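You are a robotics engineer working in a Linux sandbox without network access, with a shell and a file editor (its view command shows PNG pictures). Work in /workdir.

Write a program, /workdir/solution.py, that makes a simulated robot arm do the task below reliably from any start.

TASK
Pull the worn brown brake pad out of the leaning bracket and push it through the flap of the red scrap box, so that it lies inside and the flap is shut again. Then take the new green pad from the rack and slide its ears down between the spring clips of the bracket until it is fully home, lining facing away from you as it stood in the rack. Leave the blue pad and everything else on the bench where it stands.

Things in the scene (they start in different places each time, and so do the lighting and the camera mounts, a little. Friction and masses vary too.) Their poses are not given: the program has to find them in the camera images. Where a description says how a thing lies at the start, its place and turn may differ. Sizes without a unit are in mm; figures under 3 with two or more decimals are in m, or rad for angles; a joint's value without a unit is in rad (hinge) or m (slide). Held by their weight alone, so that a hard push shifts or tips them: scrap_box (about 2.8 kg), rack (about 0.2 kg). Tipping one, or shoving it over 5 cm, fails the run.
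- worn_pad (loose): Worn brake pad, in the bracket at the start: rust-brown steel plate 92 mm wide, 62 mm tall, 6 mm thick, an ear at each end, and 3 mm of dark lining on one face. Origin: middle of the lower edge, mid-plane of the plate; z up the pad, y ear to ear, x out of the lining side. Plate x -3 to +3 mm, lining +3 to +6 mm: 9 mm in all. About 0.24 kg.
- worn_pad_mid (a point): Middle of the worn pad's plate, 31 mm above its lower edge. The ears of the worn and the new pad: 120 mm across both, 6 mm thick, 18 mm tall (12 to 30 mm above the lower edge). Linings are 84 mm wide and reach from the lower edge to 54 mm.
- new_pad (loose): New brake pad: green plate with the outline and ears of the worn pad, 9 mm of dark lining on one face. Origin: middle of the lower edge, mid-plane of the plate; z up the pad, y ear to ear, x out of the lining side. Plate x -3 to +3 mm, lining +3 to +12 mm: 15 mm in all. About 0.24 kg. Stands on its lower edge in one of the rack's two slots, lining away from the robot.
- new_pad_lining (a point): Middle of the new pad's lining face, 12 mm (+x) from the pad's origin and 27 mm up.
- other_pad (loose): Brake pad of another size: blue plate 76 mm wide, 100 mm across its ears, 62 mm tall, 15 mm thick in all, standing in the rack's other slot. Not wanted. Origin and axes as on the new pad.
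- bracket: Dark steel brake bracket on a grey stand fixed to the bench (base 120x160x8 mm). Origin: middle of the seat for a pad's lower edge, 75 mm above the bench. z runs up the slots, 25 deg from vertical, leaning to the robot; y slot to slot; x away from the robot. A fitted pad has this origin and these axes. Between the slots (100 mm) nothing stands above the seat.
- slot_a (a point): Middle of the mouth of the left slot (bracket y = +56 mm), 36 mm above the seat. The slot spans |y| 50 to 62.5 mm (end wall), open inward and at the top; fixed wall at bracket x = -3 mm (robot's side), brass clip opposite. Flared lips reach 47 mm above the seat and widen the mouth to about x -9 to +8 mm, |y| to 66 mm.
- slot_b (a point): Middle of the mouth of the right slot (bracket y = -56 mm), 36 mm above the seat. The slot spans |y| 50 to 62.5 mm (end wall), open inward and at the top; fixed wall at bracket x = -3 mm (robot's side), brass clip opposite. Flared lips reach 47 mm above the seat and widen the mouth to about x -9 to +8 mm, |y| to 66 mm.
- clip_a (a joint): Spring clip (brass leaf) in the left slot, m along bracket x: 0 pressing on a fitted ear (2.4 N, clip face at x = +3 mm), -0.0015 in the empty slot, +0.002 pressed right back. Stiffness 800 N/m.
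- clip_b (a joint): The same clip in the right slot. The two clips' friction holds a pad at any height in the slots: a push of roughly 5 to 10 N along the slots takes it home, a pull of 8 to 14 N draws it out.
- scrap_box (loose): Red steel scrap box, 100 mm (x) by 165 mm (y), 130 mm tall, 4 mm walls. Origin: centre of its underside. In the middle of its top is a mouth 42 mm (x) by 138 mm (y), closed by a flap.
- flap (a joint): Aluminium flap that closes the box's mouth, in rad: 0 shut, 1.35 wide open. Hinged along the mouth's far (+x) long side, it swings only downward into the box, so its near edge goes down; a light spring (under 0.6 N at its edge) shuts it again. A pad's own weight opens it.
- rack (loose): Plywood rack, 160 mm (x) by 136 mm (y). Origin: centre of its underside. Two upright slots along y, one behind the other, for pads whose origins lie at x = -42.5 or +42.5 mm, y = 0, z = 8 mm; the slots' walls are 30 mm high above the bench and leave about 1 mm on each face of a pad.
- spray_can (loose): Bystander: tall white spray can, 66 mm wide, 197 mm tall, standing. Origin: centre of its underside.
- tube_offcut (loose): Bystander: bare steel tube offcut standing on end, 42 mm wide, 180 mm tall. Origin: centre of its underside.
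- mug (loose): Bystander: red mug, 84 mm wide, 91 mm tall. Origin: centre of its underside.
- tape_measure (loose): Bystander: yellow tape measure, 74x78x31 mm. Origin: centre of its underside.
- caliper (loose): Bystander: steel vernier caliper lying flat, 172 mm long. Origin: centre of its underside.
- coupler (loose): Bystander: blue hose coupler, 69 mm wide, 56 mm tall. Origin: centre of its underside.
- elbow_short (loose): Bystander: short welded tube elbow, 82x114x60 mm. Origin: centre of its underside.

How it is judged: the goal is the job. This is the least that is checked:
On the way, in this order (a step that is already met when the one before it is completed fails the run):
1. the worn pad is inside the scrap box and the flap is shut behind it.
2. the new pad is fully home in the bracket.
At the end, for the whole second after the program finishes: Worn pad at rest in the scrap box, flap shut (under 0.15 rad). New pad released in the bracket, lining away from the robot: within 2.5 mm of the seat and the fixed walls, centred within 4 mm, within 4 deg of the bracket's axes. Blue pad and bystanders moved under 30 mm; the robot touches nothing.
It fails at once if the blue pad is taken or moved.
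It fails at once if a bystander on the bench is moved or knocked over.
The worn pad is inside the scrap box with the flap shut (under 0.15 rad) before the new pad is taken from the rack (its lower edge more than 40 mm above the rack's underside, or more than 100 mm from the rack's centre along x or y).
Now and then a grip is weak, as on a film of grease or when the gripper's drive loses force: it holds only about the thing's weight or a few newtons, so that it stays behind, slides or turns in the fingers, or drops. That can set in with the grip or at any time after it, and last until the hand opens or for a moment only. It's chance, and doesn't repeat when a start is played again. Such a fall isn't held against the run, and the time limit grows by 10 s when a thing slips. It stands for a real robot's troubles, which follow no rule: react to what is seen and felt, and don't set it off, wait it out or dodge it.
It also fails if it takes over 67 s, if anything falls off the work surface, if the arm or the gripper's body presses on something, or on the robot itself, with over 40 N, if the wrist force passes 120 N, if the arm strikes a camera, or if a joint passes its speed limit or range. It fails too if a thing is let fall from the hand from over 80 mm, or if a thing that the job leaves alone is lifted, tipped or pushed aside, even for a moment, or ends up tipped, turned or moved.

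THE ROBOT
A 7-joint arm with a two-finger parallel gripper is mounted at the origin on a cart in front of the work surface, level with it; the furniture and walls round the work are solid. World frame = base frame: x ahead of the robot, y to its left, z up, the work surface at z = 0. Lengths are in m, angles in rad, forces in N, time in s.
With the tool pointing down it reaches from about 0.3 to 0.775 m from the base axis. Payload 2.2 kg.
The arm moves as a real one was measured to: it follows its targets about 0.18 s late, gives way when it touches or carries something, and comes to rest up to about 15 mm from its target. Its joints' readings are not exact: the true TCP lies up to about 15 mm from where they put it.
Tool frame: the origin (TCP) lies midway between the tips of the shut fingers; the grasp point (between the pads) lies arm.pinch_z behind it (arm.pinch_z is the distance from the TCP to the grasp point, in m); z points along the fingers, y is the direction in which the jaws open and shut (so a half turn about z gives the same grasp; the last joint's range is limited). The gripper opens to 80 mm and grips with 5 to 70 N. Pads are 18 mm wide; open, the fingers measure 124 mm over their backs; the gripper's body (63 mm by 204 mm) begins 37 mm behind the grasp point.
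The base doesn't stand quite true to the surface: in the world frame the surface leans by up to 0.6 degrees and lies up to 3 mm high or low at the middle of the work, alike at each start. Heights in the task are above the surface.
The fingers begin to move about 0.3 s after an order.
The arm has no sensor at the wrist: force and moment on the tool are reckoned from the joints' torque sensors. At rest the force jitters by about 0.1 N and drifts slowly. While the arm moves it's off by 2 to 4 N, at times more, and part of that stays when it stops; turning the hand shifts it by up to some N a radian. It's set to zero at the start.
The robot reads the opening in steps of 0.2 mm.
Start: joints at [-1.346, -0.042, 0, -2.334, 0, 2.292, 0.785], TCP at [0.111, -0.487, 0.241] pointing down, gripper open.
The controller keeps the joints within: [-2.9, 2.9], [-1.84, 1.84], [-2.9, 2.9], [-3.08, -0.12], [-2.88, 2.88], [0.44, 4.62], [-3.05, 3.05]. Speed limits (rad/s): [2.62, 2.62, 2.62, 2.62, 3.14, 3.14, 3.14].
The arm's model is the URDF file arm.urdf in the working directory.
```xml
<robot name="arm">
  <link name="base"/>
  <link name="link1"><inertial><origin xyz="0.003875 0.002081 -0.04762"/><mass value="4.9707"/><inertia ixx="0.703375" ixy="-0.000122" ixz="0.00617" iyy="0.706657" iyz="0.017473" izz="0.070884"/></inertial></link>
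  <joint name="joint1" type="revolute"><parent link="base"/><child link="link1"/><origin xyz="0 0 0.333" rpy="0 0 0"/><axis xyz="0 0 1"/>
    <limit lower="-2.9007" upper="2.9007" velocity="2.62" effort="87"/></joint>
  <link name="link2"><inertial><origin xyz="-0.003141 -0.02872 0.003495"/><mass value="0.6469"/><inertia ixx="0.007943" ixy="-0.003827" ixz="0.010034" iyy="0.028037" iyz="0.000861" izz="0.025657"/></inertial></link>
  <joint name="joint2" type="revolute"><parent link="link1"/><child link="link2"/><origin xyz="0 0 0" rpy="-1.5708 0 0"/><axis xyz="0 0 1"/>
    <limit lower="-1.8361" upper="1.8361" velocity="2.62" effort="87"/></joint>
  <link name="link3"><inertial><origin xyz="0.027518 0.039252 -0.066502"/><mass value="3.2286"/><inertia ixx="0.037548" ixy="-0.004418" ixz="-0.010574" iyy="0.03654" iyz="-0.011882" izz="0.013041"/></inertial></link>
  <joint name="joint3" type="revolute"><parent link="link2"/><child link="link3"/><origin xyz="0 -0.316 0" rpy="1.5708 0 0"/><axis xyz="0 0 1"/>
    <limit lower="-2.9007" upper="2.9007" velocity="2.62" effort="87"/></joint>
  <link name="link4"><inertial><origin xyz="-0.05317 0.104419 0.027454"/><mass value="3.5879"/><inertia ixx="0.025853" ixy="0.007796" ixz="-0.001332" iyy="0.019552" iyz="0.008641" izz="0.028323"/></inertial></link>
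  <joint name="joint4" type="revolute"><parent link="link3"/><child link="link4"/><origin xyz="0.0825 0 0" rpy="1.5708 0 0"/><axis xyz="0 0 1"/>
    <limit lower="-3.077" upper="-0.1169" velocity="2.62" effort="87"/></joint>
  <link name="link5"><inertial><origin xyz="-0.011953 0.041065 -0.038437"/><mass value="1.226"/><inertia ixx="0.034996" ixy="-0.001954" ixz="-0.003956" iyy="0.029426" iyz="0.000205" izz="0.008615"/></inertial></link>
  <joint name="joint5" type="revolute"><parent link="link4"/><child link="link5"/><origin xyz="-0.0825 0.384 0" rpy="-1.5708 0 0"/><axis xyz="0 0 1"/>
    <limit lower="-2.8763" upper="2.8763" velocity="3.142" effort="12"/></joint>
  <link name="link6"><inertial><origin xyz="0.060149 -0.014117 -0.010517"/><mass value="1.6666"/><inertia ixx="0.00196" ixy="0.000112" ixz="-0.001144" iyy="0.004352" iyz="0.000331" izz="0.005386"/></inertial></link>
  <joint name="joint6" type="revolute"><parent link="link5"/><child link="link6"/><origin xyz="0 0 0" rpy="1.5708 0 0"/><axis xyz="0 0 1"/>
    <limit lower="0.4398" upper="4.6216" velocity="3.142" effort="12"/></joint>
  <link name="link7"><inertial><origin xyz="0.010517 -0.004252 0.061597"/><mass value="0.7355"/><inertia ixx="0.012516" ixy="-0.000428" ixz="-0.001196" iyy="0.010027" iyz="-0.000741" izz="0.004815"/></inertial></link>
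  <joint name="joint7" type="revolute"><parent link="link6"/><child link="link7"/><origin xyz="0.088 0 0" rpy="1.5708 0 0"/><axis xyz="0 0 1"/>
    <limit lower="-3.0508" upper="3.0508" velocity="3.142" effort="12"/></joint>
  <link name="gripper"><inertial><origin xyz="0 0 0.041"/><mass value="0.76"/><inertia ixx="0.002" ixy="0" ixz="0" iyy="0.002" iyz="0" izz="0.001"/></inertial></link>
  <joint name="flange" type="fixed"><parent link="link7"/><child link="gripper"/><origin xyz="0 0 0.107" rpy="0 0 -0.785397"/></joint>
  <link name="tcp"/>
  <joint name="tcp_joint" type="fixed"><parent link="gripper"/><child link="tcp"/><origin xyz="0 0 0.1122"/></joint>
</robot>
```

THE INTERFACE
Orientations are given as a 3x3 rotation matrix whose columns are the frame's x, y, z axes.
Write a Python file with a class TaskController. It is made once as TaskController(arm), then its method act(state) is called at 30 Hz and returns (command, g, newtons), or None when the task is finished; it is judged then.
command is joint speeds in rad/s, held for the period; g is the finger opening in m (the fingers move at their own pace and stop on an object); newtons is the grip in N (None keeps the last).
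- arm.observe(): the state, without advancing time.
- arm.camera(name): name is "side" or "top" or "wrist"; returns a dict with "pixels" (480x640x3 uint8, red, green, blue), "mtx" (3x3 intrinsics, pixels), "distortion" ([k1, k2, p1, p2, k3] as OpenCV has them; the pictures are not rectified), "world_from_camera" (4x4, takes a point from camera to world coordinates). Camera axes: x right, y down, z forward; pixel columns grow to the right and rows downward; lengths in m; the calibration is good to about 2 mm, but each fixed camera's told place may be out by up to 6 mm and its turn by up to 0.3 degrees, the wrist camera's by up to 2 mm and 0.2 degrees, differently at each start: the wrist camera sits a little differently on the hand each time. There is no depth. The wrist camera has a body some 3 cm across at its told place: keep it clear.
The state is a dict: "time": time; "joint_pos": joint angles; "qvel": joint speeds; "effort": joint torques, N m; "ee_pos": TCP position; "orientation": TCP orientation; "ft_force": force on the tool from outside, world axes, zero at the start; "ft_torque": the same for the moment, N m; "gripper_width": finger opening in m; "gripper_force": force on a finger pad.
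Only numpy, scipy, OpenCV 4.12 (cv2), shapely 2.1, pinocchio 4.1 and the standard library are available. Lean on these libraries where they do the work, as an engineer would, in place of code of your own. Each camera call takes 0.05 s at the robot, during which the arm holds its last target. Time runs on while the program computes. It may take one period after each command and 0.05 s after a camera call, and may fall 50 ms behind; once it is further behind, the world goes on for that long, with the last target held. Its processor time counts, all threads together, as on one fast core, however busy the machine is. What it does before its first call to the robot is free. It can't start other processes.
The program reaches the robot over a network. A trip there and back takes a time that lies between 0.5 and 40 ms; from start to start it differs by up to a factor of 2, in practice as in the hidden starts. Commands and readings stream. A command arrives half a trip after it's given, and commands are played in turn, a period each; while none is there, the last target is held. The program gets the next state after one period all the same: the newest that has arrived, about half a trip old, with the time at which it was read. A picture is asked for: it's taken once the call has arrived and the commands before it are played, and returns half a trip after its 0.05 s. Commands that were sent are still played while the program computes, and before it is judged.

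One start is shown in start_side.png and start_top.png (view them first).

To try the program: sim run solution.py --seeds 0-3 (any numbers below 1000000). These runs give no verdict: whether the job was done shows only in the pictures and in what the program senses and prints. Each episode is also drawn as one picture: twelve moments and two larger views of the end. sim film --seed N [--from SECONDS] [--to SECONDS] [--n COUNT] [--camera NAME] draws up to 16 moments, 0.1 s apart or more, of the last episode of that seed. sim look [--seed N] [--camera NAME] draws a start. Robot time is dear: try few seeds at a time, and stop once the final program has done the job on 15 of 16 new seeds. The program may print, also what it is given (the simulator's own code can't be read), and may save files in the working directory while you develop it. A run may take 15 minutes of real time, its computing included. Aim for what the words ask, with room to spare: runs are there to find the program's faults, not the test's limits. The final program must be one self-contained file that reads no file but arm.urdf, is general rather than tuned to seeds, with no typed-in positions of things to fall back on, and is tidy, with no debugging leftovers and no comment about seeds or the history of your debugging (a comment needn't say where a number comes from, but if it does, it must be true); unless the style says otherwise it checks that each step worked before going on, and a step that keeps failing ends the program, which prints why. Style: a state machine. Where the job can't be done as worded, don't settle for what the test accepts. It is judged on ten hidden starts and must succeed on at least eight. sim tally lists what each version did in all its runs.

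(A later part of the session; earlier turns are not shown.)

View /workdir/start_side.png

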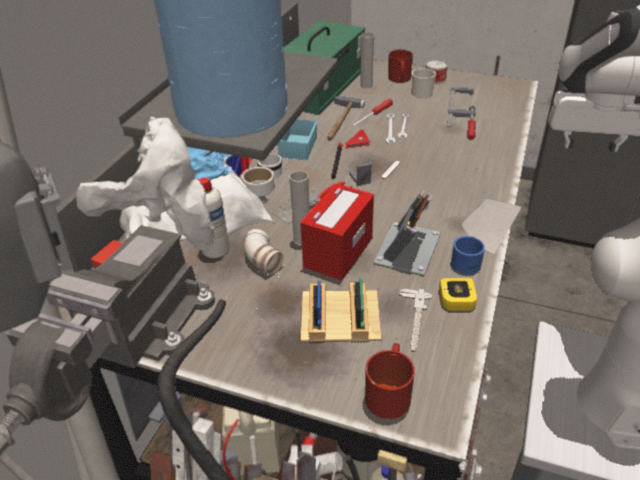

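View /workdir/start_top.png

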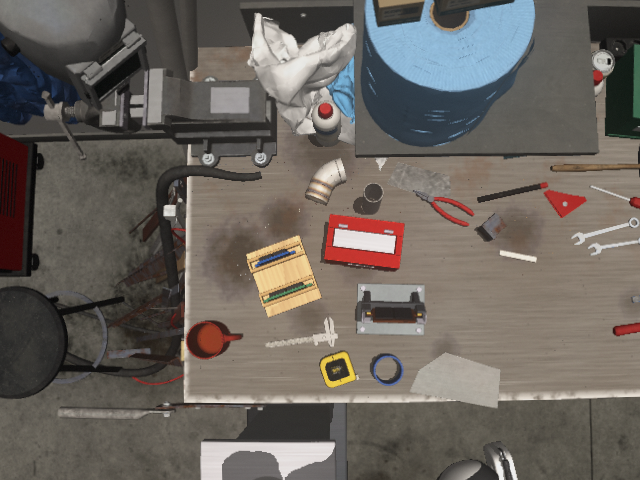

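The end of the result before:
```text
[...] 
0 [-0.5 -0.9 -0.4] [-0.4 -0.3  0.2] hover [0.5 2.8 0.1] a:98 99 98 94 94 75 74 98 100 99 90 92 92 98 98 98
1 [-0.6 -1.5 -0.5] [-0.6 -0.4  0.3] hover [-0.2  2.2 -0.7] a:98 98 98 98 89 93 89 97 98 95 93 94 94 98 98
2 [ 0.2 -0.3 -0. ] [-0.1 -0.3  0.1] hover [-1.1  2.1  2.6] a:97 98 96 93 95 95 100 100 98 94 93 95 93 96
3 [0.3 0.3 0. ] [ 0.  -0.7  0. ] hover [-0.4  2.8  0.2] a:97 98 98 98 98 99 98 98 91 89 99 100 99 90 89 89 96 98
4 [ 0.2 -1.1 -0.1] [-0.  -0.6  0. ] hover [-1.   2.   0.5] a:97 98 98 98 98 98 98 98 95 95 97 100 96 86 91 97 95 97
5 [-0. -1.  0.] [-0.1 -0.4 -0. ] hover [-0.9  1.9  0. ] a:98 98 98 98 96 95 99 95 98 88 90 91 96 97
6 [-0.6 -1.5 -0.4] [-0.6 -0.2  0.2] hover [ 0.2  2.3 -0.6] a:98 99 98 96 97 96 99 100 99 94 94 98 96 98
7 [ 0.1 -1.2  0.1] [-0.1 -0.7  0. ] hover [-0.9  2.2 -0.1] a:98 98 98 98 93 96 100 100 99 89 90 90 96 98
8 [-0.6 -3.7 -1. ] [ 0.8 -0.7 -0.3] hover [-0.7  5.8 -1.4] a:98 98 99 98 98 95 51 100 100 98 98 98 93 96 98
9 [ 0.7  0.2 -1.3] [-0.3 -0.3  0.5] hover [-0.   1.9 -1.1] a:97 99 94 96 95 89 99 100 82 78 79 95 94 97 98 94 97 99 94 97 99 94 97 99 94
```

```bash
cd /workdir; python3 - <<'E'
exec(open('ed.py').read())
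rep("ramp(g / r, 1.1, 1.5) * ramp(g / b, 1., 1.2)","ramp(g / r, 1.03, 1.2) * ramp(g / b, 1.02, 1.12)")
rep("    return ramp(r / g, 1.25, 1.5) * ramp(r / g, 2.8, 2.3) * ramp(g / b, 1.05, 1.2)","""    hue = (g - b) / np.maximum(r - b, 1)
    return ramp(hue, .1, .18) * ramp(hue, .56, .46) * ramp(r / b, 1.15, 1.35)""")
sub("    def posture","class Servo",'''    def posture(self, T):
        """Joint angles for a pose, with the elbow up and away from the limits, or None if out of reach."""
        bearing, heading = np.arctan2(T[1, 3], T[0, 3]), np.arctan2(T[1, 0], T[0, 0])
        last = np.pi / 4 + (bearing - heading + np.pi) % (2 * np.pi) - np.pi
        found = []
        for wrist in (0, 1.1, -1.1):
            q = np.array([bearing, .4, 0, -2.1, wrist, 2.5, last - .9 * wrist])
            for _ in range(3):
                q = self.ik(T, q, q * (1, 1, 0, 1, abs(wrist) > 0, 1, 1), 6)
            error = self.error(T, q)
            if min((q - self.lo).min(), (self.hi - q).min()) > .03 and norm(error[:3]) < 5e-4 and norm(error[3:]) < .03:
                found.append(q)
        return min(found, key=lambda q: q[2] ** 2 + .2 * q[4] ** 2, default=None)


''')
rep('''        way = norm(raised(T)''','''        halfway = (start + end) / 2
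        lift = self.kin.ik(raised(self.kin.fk(halfway)), halfway, halfway, 10) - halfway      # against sagging on the way
        way = norm(raised(T)''')
rep("            yield self.tick(start + ease(t / span) * (end - start))","""            u = ease(t / span)
            yield self.tick(start + u * (end - start) + 4 * u * (1 - u) * lift)""")
rep("        R = (grasp if grasp.side * grasp.roll > -.26 else grasp._replace(roll=0.)).on(pad)[:3, :3]\n","        R = grasp.on(pad)[:3, :3]\n")
rep("< .16 and T[:3, 0] @ self.goal[:3, 0] > .8:","< .16 and norm(gap(self.goal, T)[1]) < 9:")
rep("def choose_grasp(self, pad, sides, heights, places):","def choose_grasp(self, pad, roll, sides, heights, places):")
rep("grasp_options(easy_roll(self.bracket), sides, heights):","grasp_options(roll, sides, heights):")
rep("self.choose_grasp(NEW, (1, -1), (.033, .039, .045), [self.new_at] + in_slots)","self.choose_grasp(NEW, easy_roll(self.bracket), (1, -1), (.033, .039, .045), [self.new_at] + in_slots)")
rep("""        side = self.new_grasp.side
        self.worn_grasp = self.choose_grasp(WORN, (side, -side), (.047,), in_slots)
""","""        side, roll = self.new_grasp.side, np.clip(self.new_grasp.roll, -.5, .5)
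        self.worn_grasp = self.choose_grasp(WORN, roll, (side, -side), (.047,), in_slots)
""")
rep("""        self.bracket = self.worn_at = seen
        return self.pull_worn

    def pull_worn(self):
        if self.worn_grasp[:3] != self.new_grasp[:3]:
            seen = yield from self.hover(WORN, self.worn_at, self.worn_grasp, SLOTS)
            if seen is None:
                return self.sight_worn
            self.worn_at = seen
""","""        self.bracket = self.worn_at = seen
        turn = gap(self.new_grasp.on(WORN), self.worn_grasp.on(WORN))[1]
        return self.pull_worn if norm(turn) < 9 else self.sight_worn

    def pull_worn(self):
""")
rep('''"""Find the worn pad again after a failed pull; it may have been left higher in the slots."""''','''"""Find the worn pad afresh; a failed pull may have left it higher in the slots."""''')
rep("(3, 4, 15, 5, 3, 1))","(5, 5, 15, 5, 3, 1.5))")
rep("        yield from self.move(where @ shift(z=way - .006) @ grasp.on(pad))\n        made = yield from self.stroke(-where[:3, 2], way - .006, .07, 2)\n        if made > way - .010:",
"        yield from self.move(where @ shift(z=way) @ grasp.on(pad))\n        made = yield from self.stroke(-where[:3, 2], way, .07, 2)\n        if made > way - .004:")
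rep("        way = HOVER - grasp.height\n","        way = PAD_HEIGHT + .01 - grasp.height\n")
rep("(.3, 6, 8, 10, .6, .1)","(1.5, 6, 8, 10, 3, .3)")
save()
t=open('t8.py').read()
t=t.replace("def dry(","""import collections
k=Kinematics();P=np.load('armp.npy')
src=open('t3.py').read();exec(src[src.index('class Sim'):src.index('hand=')].replace('k.jac(','k.jacobian('))
import os
for kv in os.environ.get('SV','').split():setattr(Servo,kv.split('=')[0],float(kv.split('=')[1]))
def dry(""")
t=t.replace("hist=deque([q]*3,maxlen=3)","hist=deque([q]*3,maxlen=3);sim=Sim(q,.075,np.random.default_rng(1));TE=[]")
t=t.replace("q=hist[0];F","q=sim.q;F").replace("qvel=np.zeros(7)","qvel=sim.v")
t=t.replace("Q.append(q);hist","sim.b=-(k.jacobian(q)[2]*2.35 if c.holding() else 0);sim.step(r[0]);TE.append(norm(k.fk(hist[0])[:3,3]-sim.q[:0].sum()-k.fk(sim.q)[:3,3])*(F[2,3]<.2));Q.append(q);hist")
t=t.replace("qmax={","te={np.max(TE)*1e3:.0f}@{np.argmax(TE)*DT:.0f} qmax={")
open('t8.py','w').write(t)
E
OMP_NUM_THREADS=1 python3 t6.py 2>&1 | tail -3;  OMP_NUM_THREADS=1 python3 t8.py | cut -c1-185
```

```text
    np.array([clearance(T@G,c.cylinders,c.solids())*1e3 for T in(c.new_at,c.bracket)]).round(),c.kin.solve(c.bracket@G))
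                                        ~~~~~~~~^^
TypeError: 'list' object is not callable
0 te=5@15 qmax=[0.19 0.84] T=35.1 v=0.79@1.9j7 clr=24@32.5 lim=0.64 sv=0.073 ikerr=[0.   0.12] [ 1.  0. 12. 33.] [ 1.  0.  0. 47.] stopped: post_worn was tried 4 times wit
1 te=5@9 qmax=[0.16 0.85] T=35.4 v=0.79@2.0j7 clr=38@32.9 lim=0.53 sv=0.078 ikerr=[0.   0.11] [ 1.  0.  0. 33.] [ 1.  0.  0. 47.] stopped: post_worn was tried 4 times wit
2 te=5@14 qmax=[0.08 0.18] T=34.3 v=0.79@1.5j1 clr=33@31.9 lim=0.61 sv=0.046 ikerr=[0.   0.05] [ 1.    8.59  0.   33.  ] [ 1.    8.59  0.   47.  ] stopped: post_worn was tried 4 times w
3 te=5@15 qmax=[0.05 0.13] T=34.5 v=0.79@1.5j7 clr=35@32.0 lim=0.05 sv=0.006 ikerr=[0.   0.07] [ 1.   -5.93  0.   33.  ] [ 1.   -5.93  0.   47.  ] stopped: post_worn was tried 4 times w
4 te=5@15 qmax=[0.03 0.06] T=34.9 v=0.79@1.6j1 clr=36@26.0 lim=0.58 sv=0.045 ikerr=[0.   0.05] [ 1.    4.01  0.   33.  ] [ 1.    4.01  0.   47.  ] stopped: post_worn was tried 4 times w
5 te=5@16 qmax=[0.08 0.15] T=35.4 v=0.79@1.6j7 clr=32@26.4 lim=0.40 sv=0.024 ikerr=[0.   0.09] [ 1.   -9.96  0.   33.  ] [ 1.   -9.96  0.   47.  ] stopped: post_worn was tried 4 times w
6 te=5@9 qmax=[0.13 0.88] T=35.8 v=0.79@2.0j7 clr=38@33.4 lim=0.64 sv=0.080 ikerr=[0.   0.11] [ 1.  0.  0. 33.] [ 1.  0.  0. 47.] stopped: post_worn was tried 4 times wit
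7 te=6@15 qmax=[0.08 0.12] T=34.5 v=0.79@1.5j7 clr=33@19.0 lim=0.52 sv=0.037 ikerr=[0.   0.05] [ 1.   -8.78  0.   33.  ] [ 1.   -8.78  0.   47.  ] stopped: post_worn was tried 4 times w
8 te=5@8 qmax=[0.12 1.53] T=35.1 v=0.79@1.5j1 clr=25@13.2 lim=0.45 sv=0.048 ikerr=[0.   0.36] [  1. -20.  16.  33.] [  1. -20.   0.  47.] stopped: post_worn was tried 4 times wit
9 te=5@16 qmax=[0.1  0.89] T=35.5 v=0.79@2.1j7 clr=38@26.6 lim=0.53 sv=0.086 ikerr=[0.  0.1] [ 1.  0.  0. 33.] [ 1.  0.  0. 47.] stopped: post_worn was tried 4 times wit
10 te=5@28 qmax=[0.09 0.3 ] T=35.1 v=0.79@1.6j7 clr=31@13.2 lim=0.40 sv=0.023 ikerr=[0.   0.11] [  1.   -10.89   0.    33.  ] [  1.   -10.89   0.    47.  ] stopped: post_worn was tried 
11 te=5@15 qmax=[0.08 0.13] T=35.0 v=0.79@1.6j1 clr=21@6.5 lim=0.28 sv=0.009 ikerr=[0.   0.21] [ 1.   11.35  0.   39.  ] [ 1.   11.35  0.   47.  ] stopped: post_worn was tried 4 times w
12 te=5@14 qmax=[0.1  0.18] T=34.3 v=0.79@1.5j7 clr=24@25.5 lim=0.20 sv=0.004 ikerr=[0.   0.18] [ 1.  -9.1  0.  33. ] [ 1.  -9.1  0.  47. ] stopped: post_worn was tried 4 times wit
13 te=5@15 qmax=[0.08 0.26] T=34.4 v=0.79@1.6j7 clr=32@31.9 lim=0.64 sv=0.051 ikerr=[0.   0.05] [  1.   -10.77   0.    33.  ] [  1.   -10.77   0.    47.  ] stopped: post_worn was tried 
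14 te=5@15 qmax=[0.08 0.19] T=34.6 v=0.79@1.6j7 clr=32@32.2 lim=0.15 sv=0.001 ikerr=[0.   0.22] [  1.  -10.2   0.   33. ] [  1.  -10.2   0.   47. ] stopped: post_worn was tried 4 times 
15 te=5@15 qmax=[0.03 0.06] T=34.6 v=0.76@1.5j1 clr=35@32.2 lim=0.64 sv=0.052 ikerr=[0.   0.05] [ 1.    5.15  0.   33.  ] [ 1.    5.15  0.   47.  ] stopped: post_worn was tried 4 times 
16 te=5@15 qmax=[0.12 0.95] T=35.2 v=0.79@2.0j7 clr=38@32.8 lim=0.62 sv=0.067 ikerr=[0.   0.15] [ 1.  0.  0. 33.] [ 1.  0.  0. 47.] stopped: post_worn was tried 4 times wit
17 te=5@15 qmax=[0.03 0.04] T=34.8 v=0.79@1.5j1 clr=37@32.3 lim=0.14 sv=0.002 ikerr=[0.   0.06] [ 1.    3.05  0.   33.  ] [ 1.    3.05  0.   47.  ] stopped: post_worn was tried 4 times 
18 te=5@16 qmax=[0.07 0.14] T=35.6 v=0.79@1.6j1 clr=31@33.2 lim=0.37 sv=0.018 ikerr=[0.   0.15] [ 1.   11.74  0.   33.  ] [ 1.   11.74  0.   47.  ] stopped: post_worn was tried 4 times 
19 te=5@15 qmax=[0.03 0.05] T=34.5 v=0.79@1.5j7 clr=36@32.0 lim=0.22 sv=0.010 ikerr=[0.   0.06] [ 1.   -3.74  0.   33.  ] [ 1.   -3.74  0.   47.  ] stopped: post_worn was tried 4 times 
20 te=5@16 qmax=[0.07 1.37] T=36.0 v=0.79@1.8j7 clr=24@7.0 lim=0.51 sv=0.061 ikerr=[0.   0.23] [  1.  20. -28.  33.] [ 1. 20.  0. 47.] stopped: post_worn was tried 4 times wit
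21 te=5@9 qmax=[0.17 0.86] T=35.6 v=0.79@1.9j7 clr=38@33.1 lim=0.64 sv=0.071 ikerr=[0.   0.13] [ 1.  0.  0. 33.] [ 1.  0.  0. 47.] stopped: post_worn was tried 4 times wit
22 te=5@16 qmax=[0.11 0.76] T=36.0 v=0.79@2.1j7 clr=31@33.6 lim=0.62 sv=0.121 ikerr=[0.   0.05] [  1.  12. -12.  33.] [ 1. 12.  0. 47.] stopped: post_worn was tried 4 times wit
23 te=5@14 qmax=[0.09 0.11] T=34.4 v=0.79@1.5j1 clr=19@33.1 lim=0.32 sv=0.019 ikerr=[0.   0.06] [ 1.    5.17  0.   33.  ] [ 1.    5.17  0.   47.  ] stopped: post_worn was tried 4 times
```

```bash
cd /workdir; sim run p0.py --seeds 24-71 > o0.txt; python3 - <<'E'
import re,os
t=open('o0.txt').read()
for s,k in re.findall(r'seed (\d+):.*?KEY (\d+)',t,re.S): os.rename(f'd/tmp_{k}.pkl',f'd/start_{s}.pkl')
t=open('t8.py').read()
t=t.replace("w=max(c.opening,.009 if 'lift_new' not in msgs else .015)","w=max(c.opening,.015 if 'lift_new' in msgs else 0 if any('letting' in m for m in msgs) else .009)")
open('t8.py','w').write(t)
E
cat > t7.py <<'E'
import solution as S
from solution import *
import pickle
np.set_printoptions(precision=2,suppress=True,linewidth=160)
sc=[];rq=S.require
S.require=lambda f,l,n:(sc.append(f[0]),rq(f,l,n))[1]
L=[];ims=[];T=[]
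for s in range(72):
    top=View(pickle.load(open(f'd/start_{s}.pkl','rb'))['top'])
    L.append((find_box(top), find_bracket(top), find_new_pad(top),find_bystanders(top)));T.append(find_tube(top)[0])
    im=top.rgb[...,::-1].copy();b,k,g,cy=L[-1]
    for F,z,w in((b,.13,.069),(k,.062,.046),(g,.055,.05)):
        cv2.polylines(im,[(top.project(apply(F,[[0,-w,z],[0,w,z]]))*16).astype('i')],0,(255,0,255),1,cv2.LINE_AA,4)
    for c,r,h in cy: cv2.circle(im,tuple(top.project(np.r_[c,h]).astype(int).tolist()),int(r*490)+2,(0,255,255),1)
    im=im[115:390,165:515].copy();cv2.putText(im,str(s),(5,20),0,.7,(0,255,255),2);ims.append(im)
print(np.reshape(sc,(-1,3)).min(0),np.sort(T)[:5],[i for i,l in enumerate(L) if len(l[3])<3])
pickle.dump(L,open('d/lay.pkl','wb'))
cv2.imwrite('m.png',np.vstack([np.hstack(ims[i:i+6]) for i in range(24,72,6)]))
E
OMP_NUM_THREADS=1 python3 t7.py; OMP_NUM_THREADS=1 python3 t8.py | cut -c1-165
```

View /workdir/m.png

```text
0 te=25@31 qmax=[0.19 0.86] T=33.7 v=0.79@1.9j7 clr=-2@30.7 lim=0.43 sv=0.072 ikerr=[0.   0.12] [ 1.  0. 12. 33.] [ 1.  0.  0. 47.] done: the worn pad is in the box 
1 te=26@30 qmax=[0.16 0.87] T=33.4 v=0.79@2.0j7 clr=-3@30.4 lim=0.53 sv=0.078 ikerr=[0.   0.11] [ 1.  0.  0. 33.] [ 1.  0.  0. 47.] done: the worn pad is in the box 
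2 te=24@29 qmax=[0.09 0.18] T=31.7 v=0.79@1.5j1 clr=-5@28.7 lim=0.60 sv=0.046 ikerr=[0.   0.05] [ 1.    8.59  0.   33.  ] [ 1.    8.59  0.   47.  ] done: the worn pa
3 te=16@29 qmax=[0.09 0.15] T=31.8 v=0.79@1.5j7 clr=3@28.9 lim=0.05 sv=0.002 ikerr=[0.   0.07] [ 1.   -5.93  0.   33.  ] [ 1.   -5.93  0.   47.  ] done: the worn pad
4 te=23@29 qmax=[0.05 0.07] T=32.5 v=0.79@1.6j1 clr=-2@29.5 lim=0.57 sv=0.045 ikerr=[0.   0.05] [ 1.    4.01  0.   33.  ] [ 1.    4.01  0.   47.  ] done: the worn pa
5 te=22@29 qmax=[0.14 0.21] T=32.1 v=0.79@1.6j7 clr=-4@29.1 lim=0.40 sv=0.024 ikerr=[0.   0.09] [ 1.   -9.96  0.   33.  ] [ 1.   -9.96  0.   47.  ] done: the worn pa
6 te=26@31 qmax=[0.13 0.9 ] T=33.6 v=0.79@2.0j7 clr=-2@30.6 lim=0.59 sv=0.079 ikerr=[0.   0.11] [ 1.  0.  0. 33.] [ 1.  0.  0. 47.] done: the worn pad is in the box 
7 te=23@29 qmax=[0.11 0.16] T=32.0 v=0.79@1.5j7 clr=-4@29.1 lim=0.51 sv=0.037 ikerr=[0.   0.05] [ 1.   -8.78  0.   33.  ] [ 1.   -8.78  0.   47.  ] done: the worn pa
8 te=21@29 qmax=[0.17 1.57] T=31.9 v=0.79@1.5j1 clr=-9@30.1 lim=0.43 sv=0.048 ikerr=[0.   0.36] [  1. -20.  16.  33.] [  1. -20.   0.  47.] done: the worn pad is in 
9 te=27@30 qmax=[0.11 0.93] T=33.2 v=0.79@2.1j7 clr=-3@30.2 lim=0.51 sv=0.083 ikerr=[0.  0.1] [ 1.  0.  0. 33.] [ 1.  0.  0. 47.] done: the worn pad is in the box an
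10 te=22@29 qmax=[0.14 0.3 ] T=32.5 v=0.79@1.6j7 clr=-4@29.6 lim=0.39 sv=0.023 ikerr=[0.   0.11] [  1.   -10.89   0.    33.  ] [  1.   -10.89   0.    47.  ] done: th
11 te=21@29 qmax=[0.15 0.26] T=32.0 v=0.79@1.6j1 clr=-4@28.9 lim=0.27 sv=0.009 ikerr=[0.   0.21] [ 1.   11.35  0.   39.  ] [ 1.   11.35  0.   47.  ] done: the worn p
12 te=19@28 qmax=[0.19 0.27] T=31.4 v=0.79@1.5j7 clr=-1@28.5 lim=0.20 sv=0.004 ikerr=[0.   0.18] [ 1.  -9.1  0.  33. ] [ 1.  -9.1  0.  47. ] done: the worn pad is in
13 te=25@29 qmax=[0.12 0.26] T=31.7 v=0.79@1.6j7 clr=-7@28.7 lim=0.64 sv=0.051 ikerr=[0.   0.05] [  1.   -10.77   0.    33.  ] [  1.   -10.77   0.    47.  ] done: th
14 te=18@29 qmax=[0.14 0.21] T=32.3 v=0.79@1.6j7 clr=-1@29.4 lim=0.15 sv=0.001 ikerr=[0.   0.22] [  1.  -10.2   0.   33. ] [  1.  -10.2   0.   47. ] done: the worn p
15 te=24@29 qmax=[0.05 0.07] T=32.4 v=0.79@24.4j7 clr=-3@29.5 lim=0.55 sv=0.052 ikerr=[0.   0.05] [ 1.    5.15  0.   33.  ] [ 1.    5.15  0.   47.  ] done: the worn 
16 te=24@30 qmax=[0.12 0.99] T=33.1 v=0.79@2.0j7 clr=-1@30.1 lim=0.61 sv=0.066 ikerr=[0.   0.15] [ 1.  0.  0. 33.] [ 1.  0.  0. 47.] done: the worn pad is in the box
17 te=17@29 qmax=[0.05 0.09] T=31.7 v=0.79@1.5j1 clr=4@28.8 lim=0.14 sv=0.002 ikerr=[0.   0.08] [ 1.    3.05  0.   33.  ] [ 1.    3.05  0.   47.  ] done: the worn pa
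18 te=22@30 qmax=[0.15 0.23] T=32.6 v=0.79@1.6j1 clr=-5@29.7 lim=0.36 sv=0.018 ikerr=[0.   0.15] [ 1.   11.74  0.   33.  ] [ 1.   11.74  0.   47.  ] done: the worn p
19 te=19@29 qmax=[0.06 0.1 ] T=32.0 v=0.79@1.5j7 clr=2@29.1 lim=0.22 sv=0.010 ikerr=[0.   0.06] [ 1.   -3.74  0.   33.  ] [ 1.   -3.74  0.   47.  ] done: the worn pa
20 te=21@30 qmax=[0.18 1.39] T=33.0 v=0.79@1.8j7 clr=-7@30.1 lim=0.49 sv=0.061 ikerr=[0.   0.23] [  1.  20. -28.  33.] [ 1. 20.  0. 47.] done: the worn pad is in the
21 te=25@30 qmax=[0.17 0.88] T=33.5 v=0.79@1.9j7 clr=-2@30.5 lim=0.38 sv=0.071 ikerr=[0.   0.13] [ 1.  0.  0. 33.] [ 1.  0.  0. 47.] done: the worn pad is in the box
22 te=30@31 qmax=[0.22 0.76] T=33.8 v=0.79@2.1j7 clr=-12@30.8 lim=0.62 sv=0.113 ikerr=[0.   0.05] [  1.  12. -12.  33.] [ 1. 12.  0. 47.] done: the worn pad is in th
23 te=20@28 qmax=[0.09 0.11] T=31.5 v=0.79@1.5j1 clr=0@28.6 lim=0.32 sv=0.019 ikerr=[0.   0.06] [ 1.    5.17  0.   33.  ] [ 1.    5.17  0.   47.  ] done: the worn pa
Traceback (most recent call last):
  File "/workdir/t7.py", line 10, in <module>
    L.append((find_box(top), find_bracket(top), find_new_pad(top),find_bystanders(top)));T.append(find_tube(top)[0])
              ~~~~~~~~^^^^^
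  File "/workdir/solution.py", line 229, in find_box
    x, y, yaw = require(find_bars([(red(im), top + [(-.5, *mouth)]), (pale(im), [(.5, *mouth)])], 48), .8, "scrap box")
                ~~~~~~~^^^^^^^^^^^^^^^^^^^^^^^^^^^^^^^^^^^^^^^^^^^^^^^^^^^^^^^^^^^^^^^^^^^^^^^^^^^^^^^^^^^^^^^^^^^^^^^^
  File "/workdir/t7.py", line 6, in <lambda>
    S.require=lambda f,l,n:(sc.append(f[0]),rq(f,l,n))[1]
                                            ~~^^^^^^^
  File "/workdir/solution.py", line 221, in require
    raise Failure(f"the {name} is not to be seen from above")
solution.Failure: the scrap box is not to be seen from above
```

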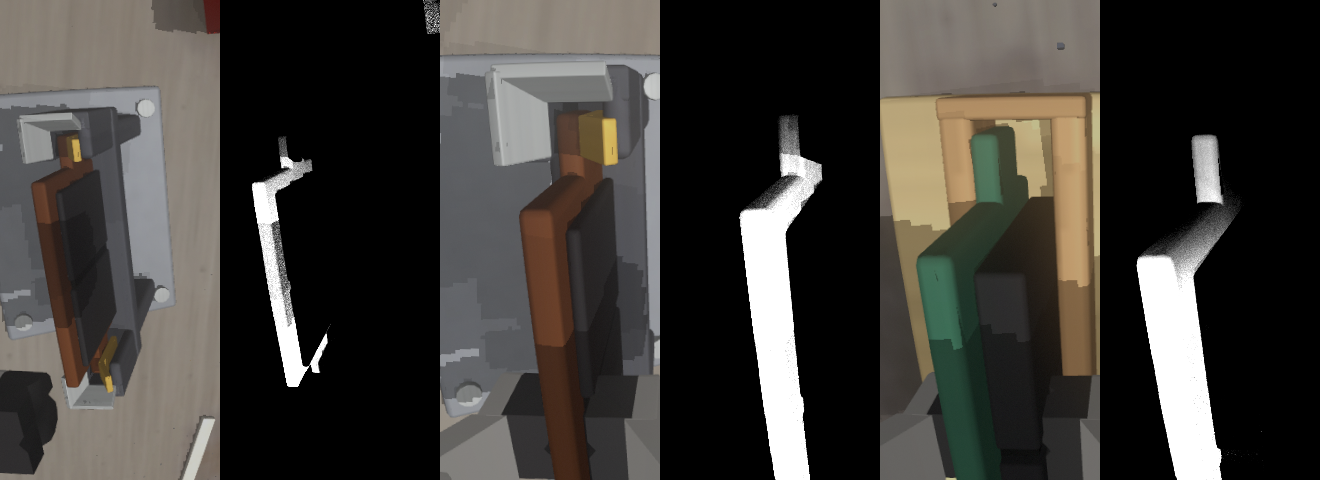

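```bash
cd /workdir; sed -i 's/rq(f,l,n))\[1\]/f[1:])[1]/; s/^print(np.reshape/print([(i,x) for i,x in enumerate(np.reshape(sc,(-1,3))) if (x<[1.3,.95,.9]).any()]);print(np.reshape/' t7.py; OMP_NUM_THREADS=1 python3 t7.py
```

View /workdir/m.png

```text
[(71, array([0.77, 1.41, 0.71]))]
[0.77 1.29 0.71] [0.17 0.19 0.2  0.2  0.21] [1, 10, 24, 25, 35, 41, 47, 52, 60, 68, 70, 71]
```

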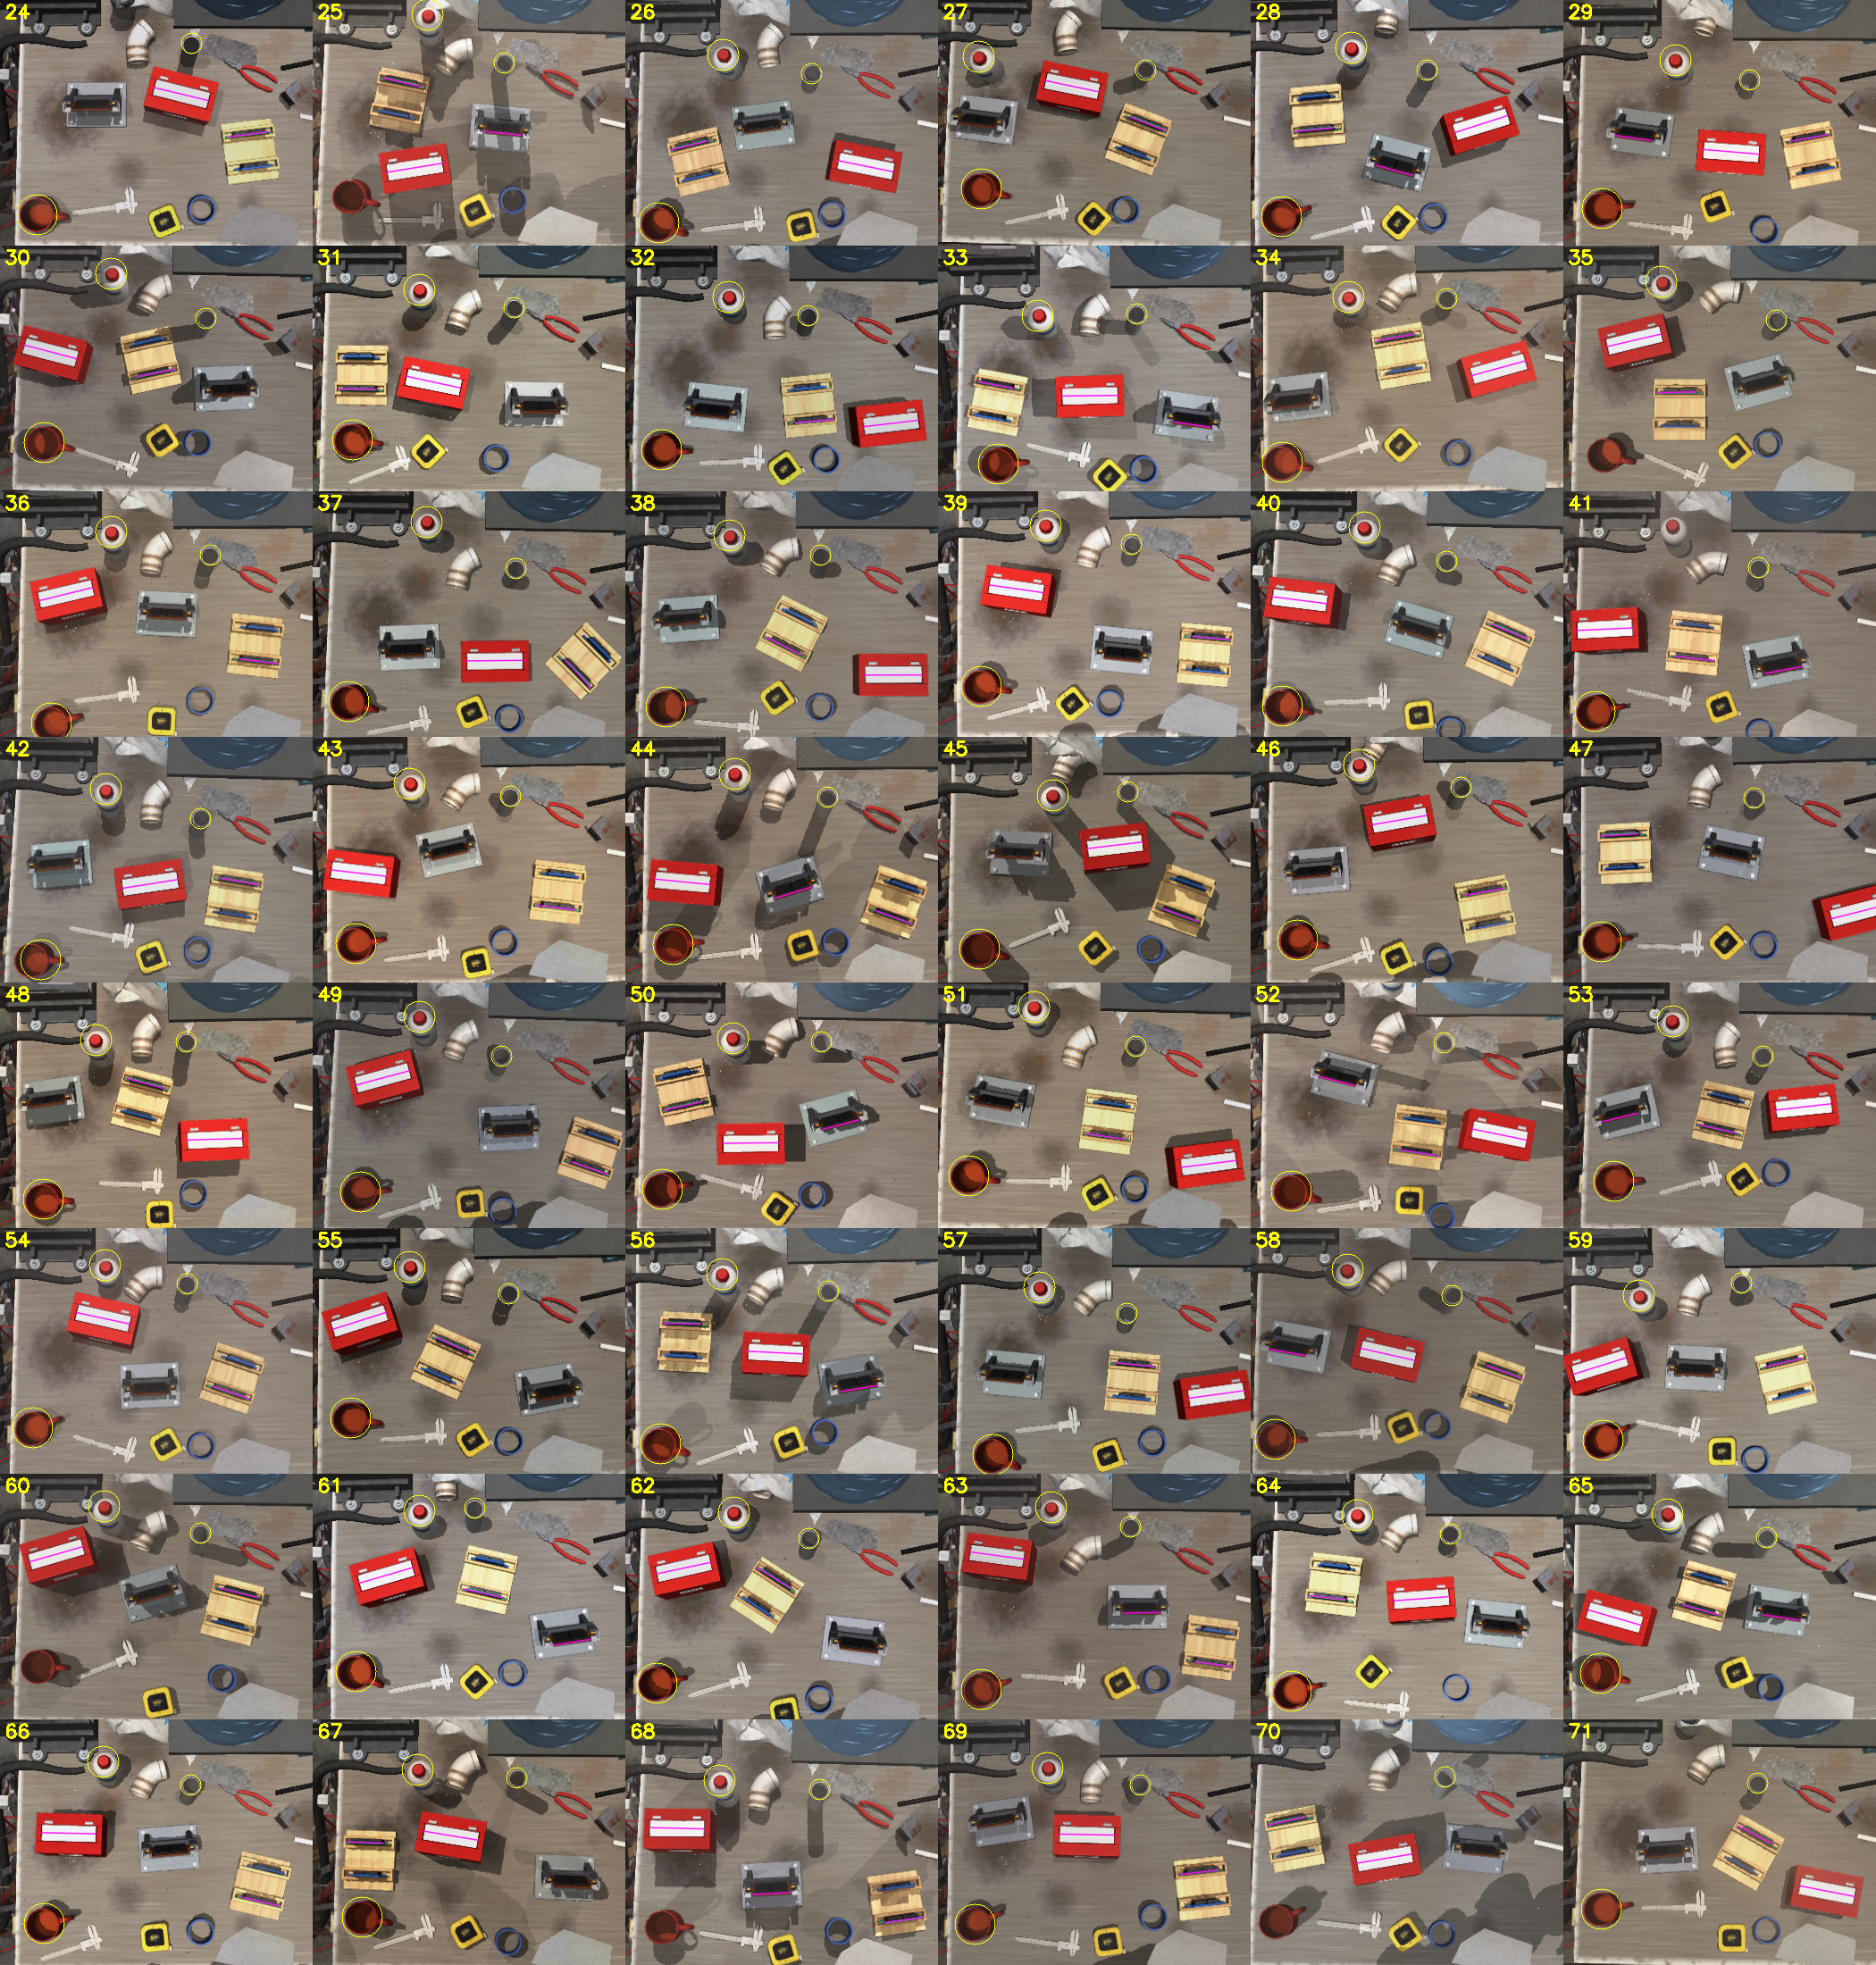

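```bash
cd /workdir; python3 - <<'E'
exec(open('ed.py').read())
sub("def brown","def plywood",'''def warm_hue(r, g, b):
    """0 for red, 1 for yellow; glare, which adds grey, leaves it as it is."""
    return (g - b) / np.maximum(r - b, 1)


def brown(rgb):
    r, g, b = channels(rgb)
    hue = warm_hue(r, g, b)
    return ramp(hue, .1, .18) * ramp(hue, .56, .46) * ramp(r / b, 1.15, 1.35)


def red(rgb):
    r, g, b = channels(rgb)
    return ramp(warm_hue(r, g, b), .22, .14) * ramp(r / g, 1.4, 1.8)


def reddish(rgb):
    r, g, _ = channels(rgb)
    return ramp(r / g, 1.3, 1.65)


''')
rep("(can, 1.2, .033, .197), (mug, .55,","(can, 1.1, .033, .197), (mug, .55,")
rep("    return [(centre, radius, height) for (score","    SC.append((can[0],mug[0]))\n    return [(centre, radius, height) for (score")
open('sv.py','w').write(s+"\nSC=[]\n")
s=s.replace("    SC.append((can[0],mug[0]))\n","")
save()
E
sed 's/import solution as S/import sv as S/; s/from solution/from sv/' t7.py > t7b.py; echo 'print(np.sort(np.array(SC),0)[:14].T); print(np.array([l[3][-1][0] for l in L]).min(0),np.array([l[3][-1][0] for l in L]).max(0),[l[3][1][0] for l in L if len(l[3])==3 and not(.7<l[3][1][0][0]<.87 and -.2<l[3][1][0][1]<.12)])' >> t7b.py;  OMP_NUM_THREADS=1 python3 t7b.py; OMP_NUM_THREADS=1 python3 t8.py | tail -48| cut -c1-175
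```

```text
[(71, array([1.44, 1.41, 0.71]))]
[1.39 1.29 0.71] [0.17 0.19 0.2  0.2  0.21] [47]
[[1.08 1.11 1.12 1.12 1.12 1.12 1.16 1.48 1.49 1.49 1.49 1.49 1.49 1.49]
 [0.71 0.74 0.74 0.74 0.74 0.74 0.75 0.75 0.75 0.76 0.76 0.76 0.76 0.76]]
[0.31 0.07] [0.42 0.14] [array([ 0.52, -0.17]), array([ 0.59, -0.16]), array([ 0.67, -0.17]), array([ 0.52, -0.48]), array([ 0.54, -0.08]), array([ 0.46, -0.51])]
24 te=20@30 qmax=[0.08 0.12] T=33.5 v=0.79@1.9j1 clr=1@30.5 lim=0.31 sv=0.018 ikerr=[0.   0.06] [ 1.    3.97  0.   33.  ] [ 1.    3.97  0.   47.  ] done: the worn pad is in th
25 te=24@28 qmax=[0.13 0.4 ] T=31.3 v=0.79@1.6j7 clr=-5@28.3 lim=0.39 sv=0.038 ikerr=[0.   0.06] [  1.   -10.35   0.    33.  ] [  1.   -10.35   0.    47.  ] done: the worn pad
26 te=19@30 qmax=[0.02 0.02] T=33.1 v=0.79@1.9j1 clr=3@30.2 lim=0.28 sv=0.016 ikerr=[0.   0.06] [ 1.   0.7  0.  33. ] [ 1.   0.7  0.  47. ] done: the worn pad is in the box an
27 te=19@30 qmax=[0.09 0.08] T=33.4 v=0.79@1.8j1 clr=3@30.5 lim=0.30 sv=0.018 ikerr=[0.   0.09] [  1.     1.14 -12.    33.  ] [ 1.    1.14  0.   47.  ] done: the worn pad is i
28 te=18@29 qmax=[0.03 0.04] T=31.9 v=0.79@1.4j7 clr=4@29.0 lim=0.16 sv=0.004 ikerr=[0.   0.07] [ 1.  -1.4  0.  33. ] [ 1.  -1.4  0.  47. ] done: the worn pad is in the box an
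29 te=21@29 qmax=[0.03 0.1 ] T=32.4 v=0.79@24.9j4 clr=0@29.4 lim=0.36 sv=0.023 ikerr=[0.   0.06] [ 1.    4.47  0.   33.  ] [ 1.    4.47  0.   47.  ] done: the worn pad is in t
30 te=19@30 qmax=[0.05 0.01] T=32.6 v=0.79@1.9j1 clr=4@29.7 lim=0.26 sv=0.015 ikerr=[0.   0.06] [ 1.    0.09  0.   33.  ] [ 1.    0.09  0.   47.  ] done: the worn pad is in th
31 te=20@30 qmax=[0.14 0.13] T=32.8 v=0.79@2.0j1 clr=8@21.5 lim=0.31 sv=0.020 ikerr=[0.   0.13] [ 1.  0.  0. 45.] [ 1.  0.  0. 47.] done: the worn pad is in the box and the
32 te=20@30 qmax=[0.05 0.03] T=33.4 v=0.79@1.9j1 clr=3@30.4 lim=0.33 sv=0.021 ikerr=[0.   0.05] [ 1.    0.98  0.   33.  ] [ 1.    0.98  0.   47.  ] done: the worn pad is in th
33 te=25@30 qmax=[0.14 0.93] T=32.7 v=0.79@1.9j7 clr=-2@29.7 lim=0.53 sv=0.069 ikerr=[0.   0.13] [ 1.  0.  0. 33.] [ 1.  0.  0. 47.] done: the worn pad is in the box and the
34 te=19@30 qmax=[0.1  0.08] T=33.5 v=0.79@1.8j1 clr=3@30.6 lim=0.29 sv=0.017 ikerr=[0.  0.1] [  1.     1.49 -12.    33.  ] [ 1.    1.49  0.   47.  ] done: the worn pad is in 
35 te=20@30 qmax=[0.14 1.42] T=33.0 v=0.79@1.8j7 clr=-6@30.1 lim=0.43 sv=0.063 ikerr=[0.   0.21] [  1.  20. -28.  33.] [ 1. 20.  0. 47.] done: the worn pad is in the box and t
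36 te=19@30 qmax=[0.03 0.03] T=33.5 v=0.79@1.9j1 clr=3@30.6 lim=0.26 sv=0.014 ikerr=[0.   0.06] [ 1.    1.49  0.   33.  ] [ 1.    1.49  0.   47.  ] done: the worn pad is in th
37 te=20@30 qmax=[0.03 0.03] T=33.3 v=0.79@1.9j1 clr=2@30.3 lim=0.33 sv=0.022 ikerr=[0.   0.05] [ 1.    1.25  0.   33.  ] [ 1.    1.25  0.   47.  ] done: the worn pad is in th
38 te=20@30 qmax=[0.02 0.02] T=33.4 v=0.79@10.1j1 clr=3@30.4 lim=0.29 sv=0.018 ikerr=[0.   0.06] [ 1.    0.42  0.   33.  ] [ 1.    0.42  0.   47.  ] done: the worn pad is in t
39 te=19@30 qmax=[0.03 0.02] T=33.5 v=0.79@1.9j1 clr=3@30.6 lim=0.29 sv=0.017 ikerr=[0.   0.06] [ 1.    0.14  0.   33.  ] [ 1.    0.14  0.   47.  ] done: the worn pad is in th
40 te=19@30 qmax=[0.04 0.03] T=33.3 v=0.79@1.9j1 clr=4@30.3 lim=0.24 sv=0.012 ikerr=[0.   0.06] [ 1.    0.08  0.   33.  ] [ 1.    0.08  0.   47.  ] done: the worn pad is in th
41 te=25@31 qmax=[0.09 0.99] T=33.9 v=0.79@2.1j7 clr=-2@30.9 lim=0.30 sv=0.076 ikerr=[0.   0.12] [ 1.  0.  0. 33.] [ 1.  0.  0. 47.] done: the worn pad is in the box and the
42 te=19@30 qmax=[0.03 0.02] T=33.1 v=0.79@1.9j1 clr=4@30.2 lim=0.27 sv=0.015 ikerr=[0.   0.06] [ 1.   -0.43  0.   33.  ] [ 1.   -0.43  0.   47.  ] done: the worn pad is in th
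43 te=20@30 qmax=[0.03 0.04] T=33.3 v=0.79@1.9j1 clr=3@30.4 lim=0.32 sv=0.020 ikerr=[0.   0.06] [ 1.   1.6  0.  33. ] [ 1.   1.6  0.  47. ] done: the worn pad is in the box an
44 te=23@30 qmax=[0.06 1.13] T=33.2 v=0.79@2.0j7 clr=-0@30.3 lim=0.46 sv=0.060 ikerr=[0.   0.17] [ 1.  0.  0. 33.] [ 1.  0.  0. 47.] done: the worn pad is in the box and the
45 te=20@30 qmax=[0.09 0.14] T=33.5 v=0.79@25.9j1 clr=3@30.5 lim=0.30 sv=0.019 ikerr=[0.   0.06] [ 1.    1.09  0.   33.  ] [ 1.    1.09  0.   47.  ] done: the worn pad is in t
46 te=19@30 qmax=[0.04 0.03] T=33.4 v=0.79@1.9j1 clr=3@30.5 lim=0.28 sv=0.016 ikerr=[0.   0.06] [ 1.    1.42  0.   33.  ] [ 1.    1.42  0.   47.  ] done: the worn pad is in th
47 te=20@31 qmax=[0.04 0.04] T=33.7 v=0.79@1.9j1 clr=2@30.8 lim=0.30 sv=0.018 ikerr=[0.   0.06] [ 1.    2.19  0.   33.  ] [ 1.    2.19  0.   47.  ] done: the worn pad is in th
48 te=20@30 qmax=[0.04 0.04] T=33.0 v=0.79@1.9j1 clr=2@30.1 lim=0.31 sv=0.019 ikerr=[0.   0.06] [ 1.    2.09  0.   33.  ] [ 1.    2.09  0.   47.  ] done: the worn pad is in th
49 te=20@31 qmax=[0.03 0.03] T=33.7 v=0.79@1.9j1 clr=3@30.8 lim=0.30 sv=0.018 ikerr=[0.   0.06] [ 1.    1.42  0.   33.  ] [ 1.    1.42  0.   47.  ] done: the worn pad is in th
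50 te=28@30 qmax=[0.12 0.88] T=33.3 v=0.79@2.1j7 clr=-4@30.3 lim=0.54 sv=0.088 ikerr=[0.   0.09] [ 1.  0.  0. 33.] [ 1.  0.  0. 47.] done: the worn pad is in the box and the
51 te=20@30 qmax=[0.03 0.05] T=33.5 v=0.79@1.9j1 clr=2@30.6 lim=0.30 sv=0.018 ikerr=[0.   0.06] [ 1.    1.67  0.   33.  ] [ 1.    1.67  0.   47.  ] done: the worn pad is in th
52 te=24@29 qmax=[0.13 0.22] T=32.3 v=0.77@1.5j1 clr=-12@12.7 lim=0.40 sv=0.053 ikerr=[0.   0.05] [ 1.    5.45  0.   33.  ] [ 1.    5.45  0.   47.  ] done: the worn pad is in 
53 te=20@29 qmax=[0.06 0.1 ] T=31.9 v=0.79@1.6j1 clr=1@29.0 lim=0.32 sv=0.020 ikerr=[0.   0.05] [ 1.   -3.21  0.   33.  ] [ 1.   -3.21  0.   47.  ] done: the worn pad is in th
54 te=20@30 qmax=[0.02 0.02] T=33.4 v=0.79@1.9j1 clr=-8@13.5 lim=0.30 sv=0.019 ikerr=[0.   0.06] [ 1.    0.45  0.   33.  ] [ 1.    0.45  0.   47.  ] done: the worn pad is in t
55 te=19@30 qmax=[0.03 0.02] T=32.6 v=0.79@1.9j1 clr=3@29.7 lim=0.27 sv=0.016 ikerr=[0.   0.06] [ 1.    0.96  0.   33.  ] [ 1.    0.96  0.   47.  ] done: the worn pad is in th
56 te=28@30 qmax=[0.12 0.89] T=33.0 v=0.79@2.1j7 clr=-4@30.0 lim=0.59 sv=0.086 ikerr=[0.   0.09] [ 1.  0.  0. 33.] [ 1.  0.  0. 47.] done: the worn pad is in the box and the
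57 te=20@30 qmax=[0.2  1.52] T=33.3 v=0.79@1.8j1 clr=-10@30.3 lim=0.40 sv=0.058 ikerr=[0.   0.26] [  1.  20. -16.  33.] [ 1. 20.  0. 47.] done: the worn pad is in the box and 
58 te=22@30 qmax=[0.08 0.16] T=32.7 v=0.79@1.6j1 clr=-2@29.8 lim=0.41 sv=0.027 ikerr=[0.   0.06] [ 1.    7.45  0.   33.  ] [ 1.    7.45  0.   47.  ] done: the worn pad is in t
59 te=20@30 qmax=[0.03 0.02] T=33.2 v=0.79@1.9j1 clr=3@30.2 lim=0.30 sv=0.018 ikerr=[0.   0.06] [ 1.    0.63  0.   33.  ] [ 1.    0.63  0.   47.  ] done: the worn pad is in th
60 te=20@30 qmax=[0.04 0.04] T=33.5 v=0.79@1.9j1 clr=2@30.5 lim=0.31 sv=0.019 ikerr=[0.   0.06] [ 1.    2.32  0.   33.  ] [ 1.    2.32  0.   47.  ] done: the worn pad is in th
61 te=28@30 qmax=[0.11 0.88] T=33.3 v=0.79@2.1j7 clr=-5@30.3 lim=0.52 sv=0.090 ikerr=[0.   0.09] [ 1.  0.  0. 33.] [ 1.  0.  0. 47.] done: the worn pad is in the box and the
62 te=20@30 qmax=[0.13 1.31] T=32.7 v=0.79@2.0j1 clr=-4@29.7 lim=0.39 sv=0.056 ikerr=[0.   0.22] [  1. -12.  12.  33.] [  1. -12.   0.  47.] done: the worn pad is in the box a
63 te=25@30 qmax=[0.15 0.93] T=33.1 v=0.79@1.9j7 clr=-2@30.1 lim=0.64 sv=0.067 ikerr=[0.   0.14] [ 1.  0.  0. 33.] [ 1.  0.  0. 47.] done: the worn pad is in the box and the
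64 te=20@30 qmax=[0.03 0.03] T=32.6 v=0.79@1.9j1 clr=2@29.7 lim=0.33 sv=0.022 ikerr=[0.   0.05] [ 1.    1.56  0.   33.  ] [ 1.    1.56  0.   47.  ] done: the worn pad is in th
65 te=25@28 qmax=[0.17 0.28] T=31.5 v=0.79@1.6j7 clr=-6@28.5 lim=0.55 sv=0.044 ikerr=[0.   0.05] [  1.   -10.78   0.    33.  ] [  1.   -10.78   0.    47.  ] done: the worn pad
66 te=19@30 qmax=[0.03 0.03] T=33.5 v=0.79@1.9j1 clr=3@30.6 lim=0.29 sv=0.017 ikerr=[0.   0.06] [ 1.    1.03  0.   33.  ] [ 1.    1.03  0.   47.  ] done: the worn pad is in th
67 te=20@29 qmax=[0.04 0.04] T=32.3 v=0.79@1.9j1 clr=2@29.4 lim=0.32 sv=0.020 ikerr=[0.   0.06] [ 1.    1.66  0.   33.  ] [ 1.    1.66  0.   47.  ] done: the worn pad is in th
68 te=19@29 qmax=[0.15 0.19] T=32.5 v=0.79@1.6j7 clr=-2@29.5 lim=0.21 sv=0.004 ikerr=[0.   0.24] [  1.   -10.67   0.    33.  ] [  1.   -10.67   0.    47.  ] done: the worn pad
69 te=20@31 qmax=[0.03 0.06] T=33.6 v=0.79@1.9j1 clr=2@30.6 lim=0.30 sv=0.018 ikerr=[0.   0.06] [ 1.    3.22  0.   33.  ] [ 1.    3.22  0.   47.  ] done: the worn pad is in th
70 te=20@30 qmax=[0.08 0.26] T=32.6 v=0.79@1.9j1 clr=-0@13.6 lim=0.31 sv=0.019 ikerr=[0.   0.06] [ 1.    1.13  0.   33.  ] [ 1.    1.13  0.   47.  ] done: the worn pad is in t
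71 te=19@31 qmax=[0.12 0.19] T=34.2 v=0.79@10.1j1 clr=-8@14.1 lim=0.27 sv=0.015 ikerr=[0.   0.14] [  1.     0.59 -12.    33.  ] [ 1.    0.59  0.   47.  ] done: the worn pad is
```

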